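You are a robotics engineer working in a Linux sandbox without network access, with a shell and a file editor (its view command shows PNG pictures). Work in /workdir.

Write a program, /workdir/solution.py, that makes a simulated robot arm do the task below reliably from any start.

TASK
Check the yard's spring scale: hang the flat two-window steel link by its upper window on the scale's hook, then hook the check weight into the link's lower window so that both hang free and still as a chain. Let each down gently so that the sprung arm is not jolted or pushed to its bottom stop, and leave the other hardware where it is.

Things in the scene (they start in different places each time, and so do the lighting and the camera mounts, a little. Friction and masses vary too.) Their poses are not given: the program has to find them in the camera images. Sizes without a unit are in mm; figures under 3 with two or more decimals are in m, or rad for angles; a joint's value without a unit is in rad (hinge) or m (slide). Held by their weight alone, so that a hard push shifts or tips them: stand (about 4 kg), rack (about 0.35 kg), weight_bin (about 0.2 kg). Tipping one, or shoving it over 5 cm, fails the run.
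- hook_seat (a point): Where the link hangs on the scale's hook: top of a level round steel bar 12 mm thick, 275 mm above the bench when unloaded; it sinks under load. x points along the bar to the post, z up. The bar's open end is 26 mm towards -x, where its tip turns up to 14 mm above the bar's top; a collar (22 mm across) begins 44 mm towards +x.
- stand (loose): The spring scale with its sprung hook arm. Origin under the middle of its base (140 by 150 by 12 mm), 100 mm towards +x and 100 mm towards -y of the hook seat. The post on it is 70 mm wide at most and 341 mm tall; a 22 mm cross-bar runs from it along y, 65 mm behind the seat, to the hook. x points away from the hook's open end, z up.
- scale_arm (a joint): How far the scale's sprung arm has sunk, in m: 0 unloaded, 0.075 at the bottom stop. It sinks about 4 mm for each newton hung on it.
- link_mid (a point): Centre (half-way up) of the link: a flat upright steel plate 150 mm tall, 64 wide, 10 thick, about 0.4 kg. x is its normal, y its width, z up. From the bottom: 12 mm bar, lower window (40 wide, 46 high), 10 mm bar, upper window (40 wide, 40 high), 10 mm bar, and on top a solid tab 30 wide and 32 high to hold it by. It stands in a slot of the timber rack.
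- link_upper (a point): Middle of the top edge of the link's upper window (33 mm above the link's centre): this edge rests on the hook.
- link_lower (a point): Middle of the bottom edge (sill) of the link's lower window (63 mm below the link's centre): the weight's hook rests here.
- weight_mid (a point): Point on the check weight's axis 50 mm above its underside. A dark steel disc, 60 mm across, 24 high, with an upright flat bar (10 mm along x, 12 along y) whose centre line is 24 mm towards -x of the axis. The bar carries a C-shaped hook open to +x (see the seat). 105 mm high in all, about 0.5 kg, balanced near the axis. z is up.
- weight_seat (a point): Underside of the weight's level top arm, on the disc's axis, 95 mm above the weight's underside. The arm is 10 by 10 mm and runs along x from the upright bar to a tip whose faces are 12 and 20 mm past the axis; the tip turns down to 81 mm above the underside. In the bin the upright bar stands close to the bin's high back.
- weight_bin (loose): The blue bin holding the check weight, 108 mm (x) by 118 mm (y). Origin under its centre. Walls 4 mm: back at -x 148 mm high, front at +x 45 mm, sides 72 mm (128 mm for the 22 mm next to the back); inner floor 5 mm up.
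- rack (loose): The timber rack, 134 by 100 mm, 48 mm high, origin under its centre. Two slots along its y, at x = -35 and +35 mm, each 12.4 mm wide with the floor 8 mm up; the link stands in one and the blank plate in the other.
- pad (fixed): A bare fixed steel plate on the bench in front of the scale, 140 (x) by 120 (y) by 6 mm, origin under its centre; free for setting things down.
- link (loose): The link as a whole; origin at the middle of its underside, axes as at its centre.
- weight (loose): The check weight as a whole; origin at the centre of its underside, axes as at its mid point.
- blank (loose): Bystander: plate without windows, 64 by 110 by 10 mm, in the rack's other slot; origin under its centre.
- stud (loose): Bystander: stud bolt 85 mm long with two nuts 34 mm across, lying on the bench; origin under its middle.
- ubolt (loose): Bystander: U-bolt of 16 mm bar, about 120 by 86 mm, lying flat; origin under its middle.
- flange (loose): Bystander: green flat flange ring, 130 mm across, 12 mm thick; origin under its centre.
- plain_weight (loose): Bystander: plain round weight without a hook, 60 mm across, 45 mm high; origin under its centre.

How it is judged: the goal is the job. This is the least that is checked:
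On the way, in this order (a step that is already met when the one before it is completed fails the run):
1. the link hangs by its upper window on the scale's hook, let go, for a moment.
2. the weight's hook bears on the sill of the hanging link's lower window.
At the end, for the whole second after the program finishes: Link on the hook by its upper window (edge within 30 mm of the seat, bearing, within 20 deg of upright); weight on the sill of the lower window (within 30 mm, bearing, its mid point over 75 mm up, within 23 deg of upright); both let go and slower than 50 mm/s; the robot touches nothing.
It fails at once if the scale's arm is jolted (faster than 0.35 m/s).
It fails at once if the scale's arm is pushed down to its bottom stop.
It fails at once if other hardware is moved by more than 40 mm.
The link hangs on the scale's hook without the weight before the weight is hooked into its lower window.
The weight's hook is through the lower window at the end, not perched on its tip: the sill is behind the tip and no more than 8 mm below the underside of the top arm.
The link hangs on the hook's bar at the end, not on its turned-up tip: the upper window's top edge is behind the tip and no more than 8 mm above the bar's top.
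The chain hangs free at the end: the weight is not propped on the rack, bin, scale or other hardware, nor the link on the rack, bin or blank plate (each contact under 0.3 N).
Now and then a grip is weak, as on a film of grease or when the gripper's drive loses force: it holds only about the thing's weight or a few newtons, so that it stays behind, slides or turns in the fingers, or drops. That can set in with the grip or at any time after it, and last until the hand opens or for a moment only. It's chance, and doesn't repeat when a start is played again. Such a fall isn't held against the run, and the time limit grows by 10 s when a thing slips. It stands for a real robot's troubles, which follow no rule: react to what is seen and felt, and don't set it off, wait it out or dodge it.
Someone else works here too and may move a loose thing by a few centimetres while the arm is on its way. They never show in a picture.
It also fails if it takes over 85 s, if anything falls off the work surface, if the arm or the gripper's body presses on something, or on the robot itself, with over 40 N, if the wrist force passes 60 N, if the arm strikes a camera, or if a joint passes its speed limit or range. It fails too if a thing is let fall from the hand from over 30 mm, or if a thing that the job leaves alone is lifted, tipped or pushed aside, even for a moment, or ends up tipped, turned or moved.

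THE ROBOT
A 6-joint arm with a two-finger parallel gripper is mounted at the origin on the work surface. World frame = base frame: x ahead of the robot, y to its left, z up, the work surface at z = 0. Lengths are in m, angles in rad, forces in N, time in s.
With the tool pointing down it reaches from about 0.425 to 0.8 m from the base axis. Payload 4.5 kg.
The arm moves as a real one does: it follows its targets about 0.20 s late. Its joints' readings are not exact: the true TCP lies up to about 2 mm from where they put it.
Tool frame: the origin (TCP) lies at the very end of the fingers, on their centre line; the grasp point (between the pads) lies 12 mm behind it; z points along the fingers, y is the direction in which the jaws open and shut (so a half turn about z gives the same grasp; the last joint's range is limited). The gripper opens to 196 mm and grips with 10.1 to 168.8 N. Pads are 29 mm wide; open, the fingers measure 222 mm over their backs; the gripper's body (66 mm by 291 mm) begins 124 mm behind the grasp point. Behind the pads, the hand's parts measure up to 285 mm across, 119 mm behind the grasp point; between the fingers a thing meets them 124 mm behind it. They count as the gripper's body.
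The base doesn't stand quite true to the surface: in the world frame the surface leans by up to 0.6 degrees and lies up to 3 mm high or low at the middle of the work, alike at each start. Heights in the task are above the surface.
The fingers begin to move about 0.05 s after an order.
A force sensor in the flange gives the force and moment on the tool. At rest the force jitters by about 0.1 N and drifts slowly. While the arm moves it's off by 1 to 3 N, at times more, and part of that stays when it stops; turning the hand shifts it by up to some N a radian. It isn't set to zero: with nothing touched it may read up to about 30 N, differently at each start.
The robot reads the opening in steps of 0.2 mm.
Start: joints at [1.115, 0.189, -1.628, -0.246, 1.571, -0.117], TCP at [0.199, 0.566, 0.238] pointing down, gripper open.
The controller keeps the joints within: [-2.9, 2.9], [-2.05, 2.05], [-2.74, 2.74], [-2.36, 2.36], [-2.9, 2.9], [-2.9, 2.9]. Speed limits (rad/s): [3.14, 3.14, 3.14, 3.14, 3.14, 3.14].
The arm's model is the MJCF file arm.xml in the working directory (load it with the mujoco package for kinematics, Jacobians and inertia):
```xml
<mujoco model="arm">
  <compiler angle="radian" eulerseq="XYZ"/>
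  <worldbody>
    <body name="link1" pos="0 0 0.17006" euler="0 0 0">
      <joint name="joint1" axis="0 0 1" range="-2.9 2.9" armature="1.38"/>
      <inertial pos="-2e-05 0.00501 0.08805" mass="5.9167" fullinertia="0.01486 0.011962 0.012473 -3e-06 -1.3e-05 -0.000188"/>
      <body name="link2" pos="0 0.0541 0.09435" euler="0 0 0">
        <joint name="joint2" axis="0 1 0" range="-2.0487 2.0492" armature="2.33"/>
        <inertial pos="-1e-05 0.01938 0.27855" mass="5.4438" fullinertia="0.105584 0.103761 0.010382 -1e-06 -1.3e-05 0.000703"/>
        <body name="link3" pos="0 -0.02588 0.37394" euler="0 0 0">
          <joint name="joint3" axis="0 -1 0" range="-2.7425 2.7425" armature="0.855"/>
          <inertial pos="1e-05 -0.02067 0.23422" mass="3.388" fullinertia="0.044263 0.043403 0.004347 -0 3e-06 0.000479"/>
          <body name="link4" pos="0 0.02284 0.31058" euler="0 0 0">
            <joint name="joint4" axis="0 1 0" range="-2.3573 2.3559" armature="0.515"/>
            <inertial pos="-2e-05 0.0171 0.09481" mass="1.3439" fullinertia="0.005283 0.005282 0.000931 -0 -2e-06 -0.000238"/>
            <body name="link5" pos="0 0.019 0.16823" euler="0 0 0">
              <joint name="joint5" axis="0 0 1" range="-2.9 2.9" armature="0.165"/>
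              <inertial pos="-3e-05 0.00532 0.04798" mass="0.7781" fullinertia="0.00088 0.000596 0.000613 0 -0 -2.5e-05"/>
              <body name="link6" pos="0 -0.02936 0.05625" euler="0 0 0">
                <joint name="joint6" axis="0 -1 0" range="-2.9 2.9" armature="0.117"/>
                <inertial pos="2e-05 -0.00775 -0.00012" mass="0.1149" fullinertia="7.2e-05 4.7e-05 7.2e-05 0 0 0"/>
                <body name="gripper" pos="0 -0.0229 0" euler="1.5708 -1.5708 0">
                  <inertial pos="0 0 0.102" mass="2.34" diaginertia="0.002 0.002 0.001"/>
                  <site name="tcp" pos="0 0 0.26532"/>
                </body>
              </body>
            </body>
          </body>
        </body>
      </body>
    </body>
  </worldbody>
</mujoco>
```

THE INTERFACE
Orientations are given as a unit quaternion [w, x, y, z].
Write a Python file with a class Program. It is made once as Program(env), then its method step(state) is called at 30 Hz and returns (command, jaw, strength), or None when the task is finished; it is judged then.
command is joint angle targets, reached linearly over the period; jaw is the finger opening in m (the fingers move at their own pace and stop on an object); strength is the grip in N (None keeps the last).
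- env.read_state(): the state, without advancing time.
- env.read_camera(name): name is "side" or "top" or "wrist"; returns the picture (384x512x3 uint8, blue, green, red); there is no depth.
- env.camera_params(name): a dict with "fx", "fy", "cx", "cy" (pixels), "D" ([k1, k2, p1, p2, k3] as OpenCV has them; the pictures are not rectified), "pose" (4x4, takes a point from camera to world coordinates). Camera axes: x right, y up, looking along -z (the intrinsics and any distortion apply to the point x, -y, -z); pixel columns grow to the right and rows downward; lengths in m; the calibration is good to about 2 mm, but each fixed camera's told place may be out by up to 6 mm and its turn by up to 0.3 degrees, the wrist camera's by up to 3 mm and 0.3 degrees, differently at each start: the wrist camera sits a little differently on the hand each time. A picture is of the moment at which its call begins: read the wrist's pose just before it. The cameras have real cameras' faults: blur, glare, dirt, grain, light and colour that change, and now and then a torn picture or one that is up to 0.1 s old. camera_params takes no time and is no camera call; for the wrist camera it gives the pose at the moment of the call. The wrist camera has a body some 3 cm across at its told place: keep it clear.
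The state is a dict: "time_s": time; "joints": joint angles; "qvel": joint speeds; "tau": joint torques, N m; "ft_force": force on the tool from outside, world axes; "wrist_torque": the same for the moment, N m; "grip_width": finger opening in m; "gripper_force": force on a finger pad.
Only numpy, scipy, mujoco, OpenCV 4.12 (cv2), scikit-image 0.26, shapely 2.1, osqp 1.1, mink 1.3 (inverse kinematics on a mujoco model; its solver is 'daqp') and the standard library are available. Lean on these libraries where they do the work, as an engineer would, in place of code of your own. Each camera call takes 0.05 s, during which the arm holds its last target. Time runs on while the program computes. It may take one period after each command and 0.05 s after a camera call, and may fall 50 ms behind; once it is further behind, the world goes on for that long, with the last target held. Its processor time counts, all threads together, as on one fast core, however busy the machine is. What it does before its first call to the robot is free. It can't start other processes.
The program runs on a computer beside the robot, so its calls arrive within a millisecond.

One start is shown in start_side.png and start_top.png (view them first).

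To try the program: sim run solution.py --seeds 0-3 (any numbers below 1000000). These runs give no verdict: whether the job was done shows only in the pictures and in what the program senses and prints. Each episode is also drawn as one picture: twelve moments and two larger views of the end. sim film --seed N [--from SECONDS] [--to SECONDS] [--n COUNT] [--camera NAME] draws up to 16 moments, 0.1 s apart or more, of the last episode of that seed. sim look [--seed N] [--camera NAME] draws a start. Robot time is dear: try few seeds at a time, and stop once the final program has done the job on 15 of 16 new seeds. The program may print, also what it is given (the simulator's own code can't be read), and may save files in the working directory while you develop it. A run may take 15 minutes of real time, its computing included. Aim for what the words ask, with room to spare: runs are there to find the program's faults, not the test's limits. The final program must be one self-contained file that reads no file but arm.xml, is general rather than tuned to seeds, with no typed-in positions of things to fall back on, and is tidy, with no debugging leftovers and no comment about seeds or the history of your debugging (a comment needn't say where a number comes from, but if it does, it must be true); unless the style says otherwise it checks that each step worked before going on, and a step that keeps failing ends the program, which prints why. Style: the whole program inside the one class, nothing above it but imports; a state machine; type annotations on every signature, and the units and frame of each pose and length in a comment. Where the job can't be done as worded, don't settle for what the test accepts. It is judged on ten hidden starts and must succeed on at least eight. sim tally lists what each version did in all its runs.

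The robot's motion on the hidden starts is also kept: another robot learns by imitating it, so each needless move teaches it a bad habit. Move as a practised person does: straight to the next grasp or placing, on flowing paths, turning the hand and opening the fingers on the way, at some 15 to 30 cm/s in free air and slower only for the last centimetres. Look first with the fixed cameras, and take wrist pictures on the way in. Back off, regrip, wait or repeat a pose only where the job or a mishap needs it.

View /workdir/start_side.png

View /workdir/start_top.png

```bash
cd /workdir; ls -la; cat arm.xml | head -50; sim --help; sim run --help; sim look --help; sim film --help; nproc; python -V
```

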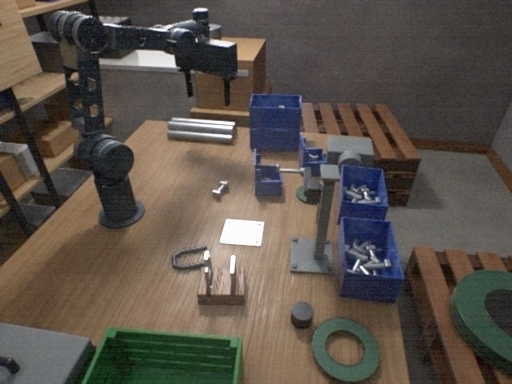

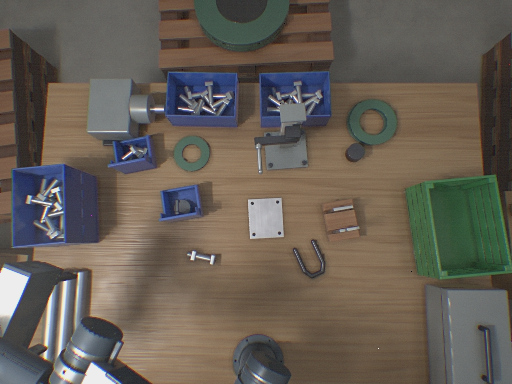

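```text
total 588
drwxr-xr-x  3 agent agent   4096 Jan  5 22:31 .
drwxr-xr-x 23 root  root    4096 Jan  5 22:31 ..
-rw-r--r--  1 agent agent   2099 Jan  1  1970 arm.xml
drwxr-xr-x  2 agent agent   4096 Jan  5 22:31 pics
-rw-r--r--  1 agent agent 286921 Jan  1  1970 start_side.png
-rw-r--r--  1 agent agent 290954 Jan  1  1970 start_top.png
<mujoco model="arm">
  <compiler angle="radian" eulerseq="XYZ"/>
  <worldbody>
    <body name="link1" pos="0 0 0.17006" euler="0 0 0">
      <joint name="joint1" axis="0 0 1" range="-2.9 2.9" armature="1.38"/>
      <inertial pos="-2e-05 0.00501 0.08805" mass="5.9167" fullinertia="0.01486 0.011962 0.012473 -3e-06 -1.3e-05 -0.000188"/>
      <body name="link2" pos="0 0.0541 0.09435" euler="0 0 0">
        <joint name="joint2" axis="0 1 0" range="-2.0487 2.0492" armature="2.33"/>
        <inertial pos="-1e-05 0.01938 0.27855" mass="5.4438" fullinertia="0.105584 0.103761 0.010382 -1e-06 -1.3e-05 0.000703"/>
        <body name="link3" pos="0 -0.02588 0.37394" euler="0 0 0">
          <joint name="joint3" axis="0 -1 0" range="-2.7425 2.7425" armature="0.855"/>
          <inertial pos="1e-05 -0.02067 0.23422" mass="3.388" fullinertia="0.044263 0.043403 0.004347 -0 3e-06 0.000479"/>
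          <body name="link4" pos="0 0.02284 0.31058" euler="0 0 0">
            <joint name="joint4" axis="0 1 0" range="-2.3573 2.3559" armature="0.515"/>
            <inertial pos="-2e-05 0.0171 0.09481" mass="1.3439" fullinertia="0.005283 0.005282 0.000931 -0 -2e-06 -0.000238"/>
            <body name="link5" pos="0 0.019 0.16823" euler="0 0 0">
              <joint name="joint5" axis="0 0 1" range="-2.9 2.9" armature="0.165"/>
              <inertial pos="-3e-05 0.00532 0.04798" mass="0.7781" fullinertia="0.00088 0.000596 0.000613 0 -0 -2.5e-05"/>
              <body name="link6" pos="0 -0.02936 0.05625" euler="0 0 0">
                <joint name="joint6" axis="0 -1 0" range="-2.9 2.9" armature="0.117"/>
                <inertial pos="2e-05 -0.00775 -0.00012" mass="0.1149" fullinertia="7.2e-05 4.7e-05 7.2e-05 0 0 0"/>
                <body name="gripper" pos="0 -0.0229 0" euler="1.5708 -1.5708 0">
                  <inertial pos="0 0 0.102" mass="2.34" diaginertia="0.002 0.002 0.001"/>
                  <site name="tcp" pos="0 0 0.26532"/>
                </body>
              </body>
            </body>
          </body>
        </body>
      </body>
    </body>
  </worldbody>
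</mujoco>usage: sim [-h] {run,look,film,tally} ...

positional arguments:
  {run,look,film,tally}

options:
  -h, --help            show this help message and exit
usage: sim run [-h] [--seeds SEEDS] [--film] program

positional arguments:
  program

options:
  -h, --help     show this help message and exit
  --seeds SEEDS
  --film
usage: sim look [-h] [--seed SEED] [--camera CAMERA]

options:
  -h, --help       show this help message and exit
  --seed SEED
  --camera CAMERA
usage: sim film [-h] [--seed SEED] [--from START] [--to STOP] [--n N]
                [--camera CAMERA]

options:
  -h, --help       show this help message and exit
  --seed SEED
  --from START
  --to STOP
  --n N
  --camera CAMERA
4
Python 3.13.15
```

```bash
cd /workdir; for s in 0 1; do sim look --seed $s; done; sim look --seed 0 --camera wrist; sim look --seed 0 --camera top; ls -la pics; sim tally
```

```text
picture: /workdir/pics/look_1.png
picture: /workdir/pics/look_2.png
picture: /workdir/pics/look_3.png
picture: /workdir/pics/look_4.png
total 1076
drwxr-xr-x 2 agent agent   4096 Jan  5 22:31 .
drwxr-xr-x 3 agent agent   4096 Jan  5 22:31 ..
-rw-r--r-- 1 agent agent 252328 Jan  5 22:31 look_1.png
-rw-r--r-- 1 agent agent 247080 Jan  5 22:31 look_2.png
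-rw-r--r-- 1 agent agent 320917 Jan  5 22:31 look_3.png
-rw-r--r-- 1 agent agent 264487 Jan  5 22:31 look_4.png
no runs yet
```

View /workdir/pics/look_1.png

View /workdir/pics/look_2.png

View /workdir/pics/look_3.png

View /workdir/pics/look_4.png

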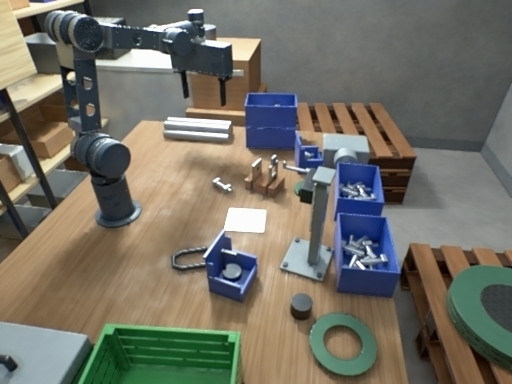

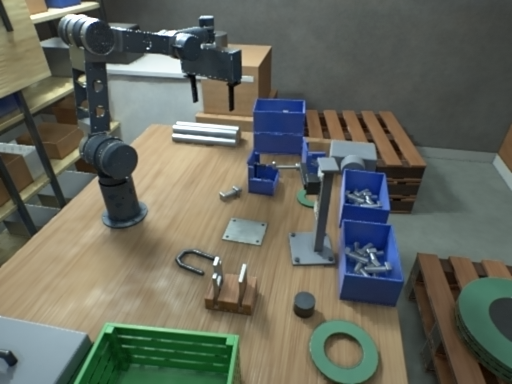

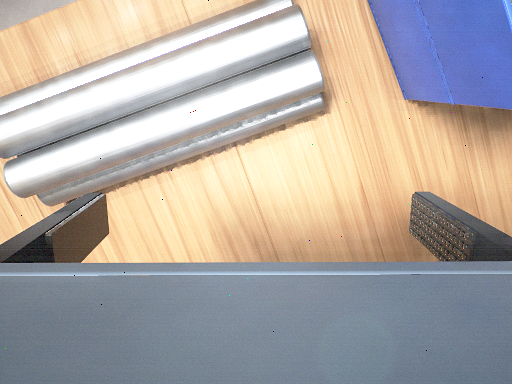

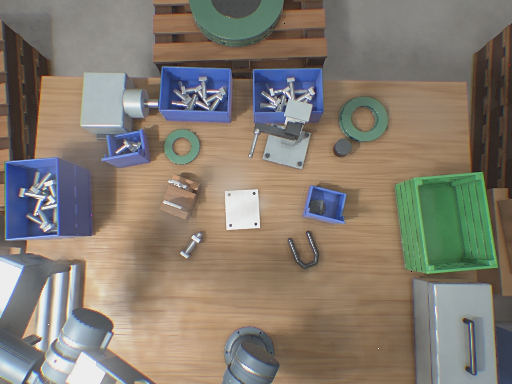

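```bash
cd /workdir; mkdir -p dev data; cat > dev/probe0.py <<'E'
import numpy as np, pickle, glob
class Program:
    def __init__(s, env): s.env=env
    def step(s, st):
        d={'st':st}
        for n in ['top','side','wrist']:
            d[n+'_p']=s.env.camera_params(n)
            d[n]=[s.env.read_camera(n) for _ in range(3 if n!='wrist' else 1)]
        k=len(glob.glob('/workdir/data/p0_*.pkl'))
        pickle.dump(d,open(f'/workdir/data/p0_{k}.pkl','wb'))
        np.set_printoptions(precision=4,suppress=True)
        print(k)
        if k<2:
            print(st)
            for n in ['top','side','wrist']: print(n,d[n+'_p'])
        return None
E
time sim run dev/probe0.py --seeds 0;  time sim run dev/probe0.py --seeds 1; ls data pics
```

```text
seed 0: ran (1.65 s)
  peaks (forces smoothed over 0.04 s; joint_speed as a share of its limit): {'wrist_N': 0.03, 'joint_speed': 0.0}
  printed:
    0
    {'time_s': 0.0, 'joints': array([ 1.115 ,  0.1893, -1.6287, -0.2456,  1.5708, -0.1171]), 'qvel': array([ 0.0017, -0.0009, -0.0031, -0.0014, -0.0029, -0.0001]), 'tau': array([ -0.0778, -37.7225,  29.178 ,  -8.1772,  -0.0182,   0.0032]), 'ft_force': array([ 2.5688,  4.3527, -7.2534]), 'wrist_torque': array([ 0.1087, -0.1457, -0.0477]), 'gripper_force': 0.0, 'grip_width': 0.19655999999999998}
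    top {'fx': 366.37333333333333, 'fy': 366.37333333333333, 'cx': 255.5, 'cy': 191.5, 'D': array([0., 0., 0., 0., 0.]), 'pose': array([[ 0.011 ,  0.9931, -0.1168,  0.4006],
           [-0.9999,  0.01  , -0.0099, -0.0281],
           [-0.0086,  0.1169,  0.9931,  1.3231],
           [ 0.    ,  0.    ,  0.    ,  1.    ]])}
    side {'fx': 351.616, 'fy': 351.616, 'cx': 255.5, 'cy': 191.5, 'D': array([-0.05,  0.06,  0.  ,  0.  ,  0.  ]), 'pose': array([[ 0.9859, -0.0898,  0.141 ,  0.699 ],
           [ 0.1668,  0.58  , -0.7974, -0.9382],
           [-0.0102,  0.8097,  0.5868,  0.8518],
           [ 0.    ,  0.    ,  0.    ,  1.    ]])}
    wrist {'fx': 391.672, 'fy': 391.672, 'cx': 253.02800000000002, 'cy': 173.652, 'D': array([0., 0., 0., 0., 0.]), 'pose': array([[ 0.9431,  0.3247,  0.072 ,  0.2233],
           [-0.3326,  0.9201,  0.2068,  0.6412],
           [ 0.0009, -0.2189,  0.9757,  0.4827],
           [ 0.    ,  0.    ,  0.    ,  1.    ]])}
1 run
seed 1: ran (1.65 s)
  peaks (forces smoothed over 0.04 s; joint_speed as a share of its limit): {'wrist_N': 0.03, 'joint_speed': 0.0}
  printed:
    1
    {'time_s': 0.0, 'joints': array([ 1.115 ,  0.1893, -1.6288, -0.2456,  1.5708, -0.117 ]), 'qvel': array([-0.0008,  0.0008, -0.0026, -0.    ,  0.004 ,  0.003 ]), 'tau': array([ -0.0761, -37.733 ,  29.182 ,  -8.176 ,  -0.0093,   0.0074]), 'ft_force': array([ 0.4867, -4.5663, -1.8816]), 'wrist_torque': array([-0.0366,  0.0242, -0.0469]), 'gripper_force': 0.0, 'grip_width': 0.19655999999999998}
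    top {'fx': 366.37333333333333, 'fy': 366.37333333333333, 'cx': 255.5, 'cy': 191.5, 'D': array([0., 0., 0., 0., 0.]), 'pose': array([[ 0.0143,  0.9926, -0.1207,  0.4   ],
           [-0.9997,  0.0162,  0.0156, -0.0072],
           [ 0.0174,  0.1204,  0.9926,  1.3051],
           [ 0.    ,  0.    ,  0.    ,  1.    ]])}
    side {'fx': 351.616, 'fy': 351.616, 'cx': 255.5, 'cy': 191.5, 'D': array([-0.05,  0.06,  0.  ,  0.  ,  0.  ]), 'pose': array([[ 0.9795, -0.1116,  0.1679,  0.7155],
           [ 0.2015,  0.5617, -0.8025, -0.9407],
           [-0.0048,  0.8198,  0.5726,  0.8476],
           [ 0.    ,  0.    ,  0.    ,  1.    ]])}
    wrist {'fx': 391.672, 'fy': 391.672, 'cx': 253.02800000000002, 'cy': 173.652, 'D': array([0., 0., 0., 0., 0.]), 'pose': array([[ 0.9431,  0.3247,  0.072 ,  0.2233],
           [-0.3326,  0.9201,  0.2068,  0.6412],
           [ 0.0009, -0.2189,  0.9757,  0.4827],
           [ 0.    ,  0.    ,  0.    ,  1.    ]])}
1 run
data:
p0_0.pkl
p0_1.pkl

pics:
look_1.png
look_2.png
look_3.png
look_4.png

real	0m3.198s
user	0m0.025s
sys	0m0.004s

real	0m2.946s
user	0m0.021s
sys	0m0.011s
```

```bash
cd /workdir; for s in 2 3 4 5 6 7 8 9 10 11; do sim run dev/probe0.py --seeds $s | head -1; done
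cat > dev/m.py <<'E'
import pickle,cv2,numpy as np
T=[];S=[]
for k in range(12):
    d=pickle.load(open(f'data/p0_{k}.pkl','rb'))
    T.append(cv2.resize(d['top'][0][80:290,130:390],None,fx=2,fy=2,interpolation=cv2.INTER_CUBIC))
    S.append(cv2.resize(d['side'][0][125:335,140:400],None,fx=2,fy=2,interpolation=cv2.INTER_CUBIC))
for n,L in (('t',T),('s',S)):
    cv2.imwrite(f'pics/m_{n}.png',np.vstack([np.hstack(L[i:i+4]) for i in (0,4,8)]))
E
python dev/m.py
```

View /workdir/pics/m_t.png

View /workdir/pics/m_s.png

```text
seed 2: ran (1.65 s)
seed 3: ran (1.65 s)
seed 4: ran (1.65 s)
seed 5: ran (1.65 s)
seed 6: ran (1.65 s)
seed 7: ran (1.65 s)
seed 8: ran (1.65 s)
seed 9: ran (1.65 s)
seed 10: ran (1.65 s)
seed 11: ran (1.65 s)
```

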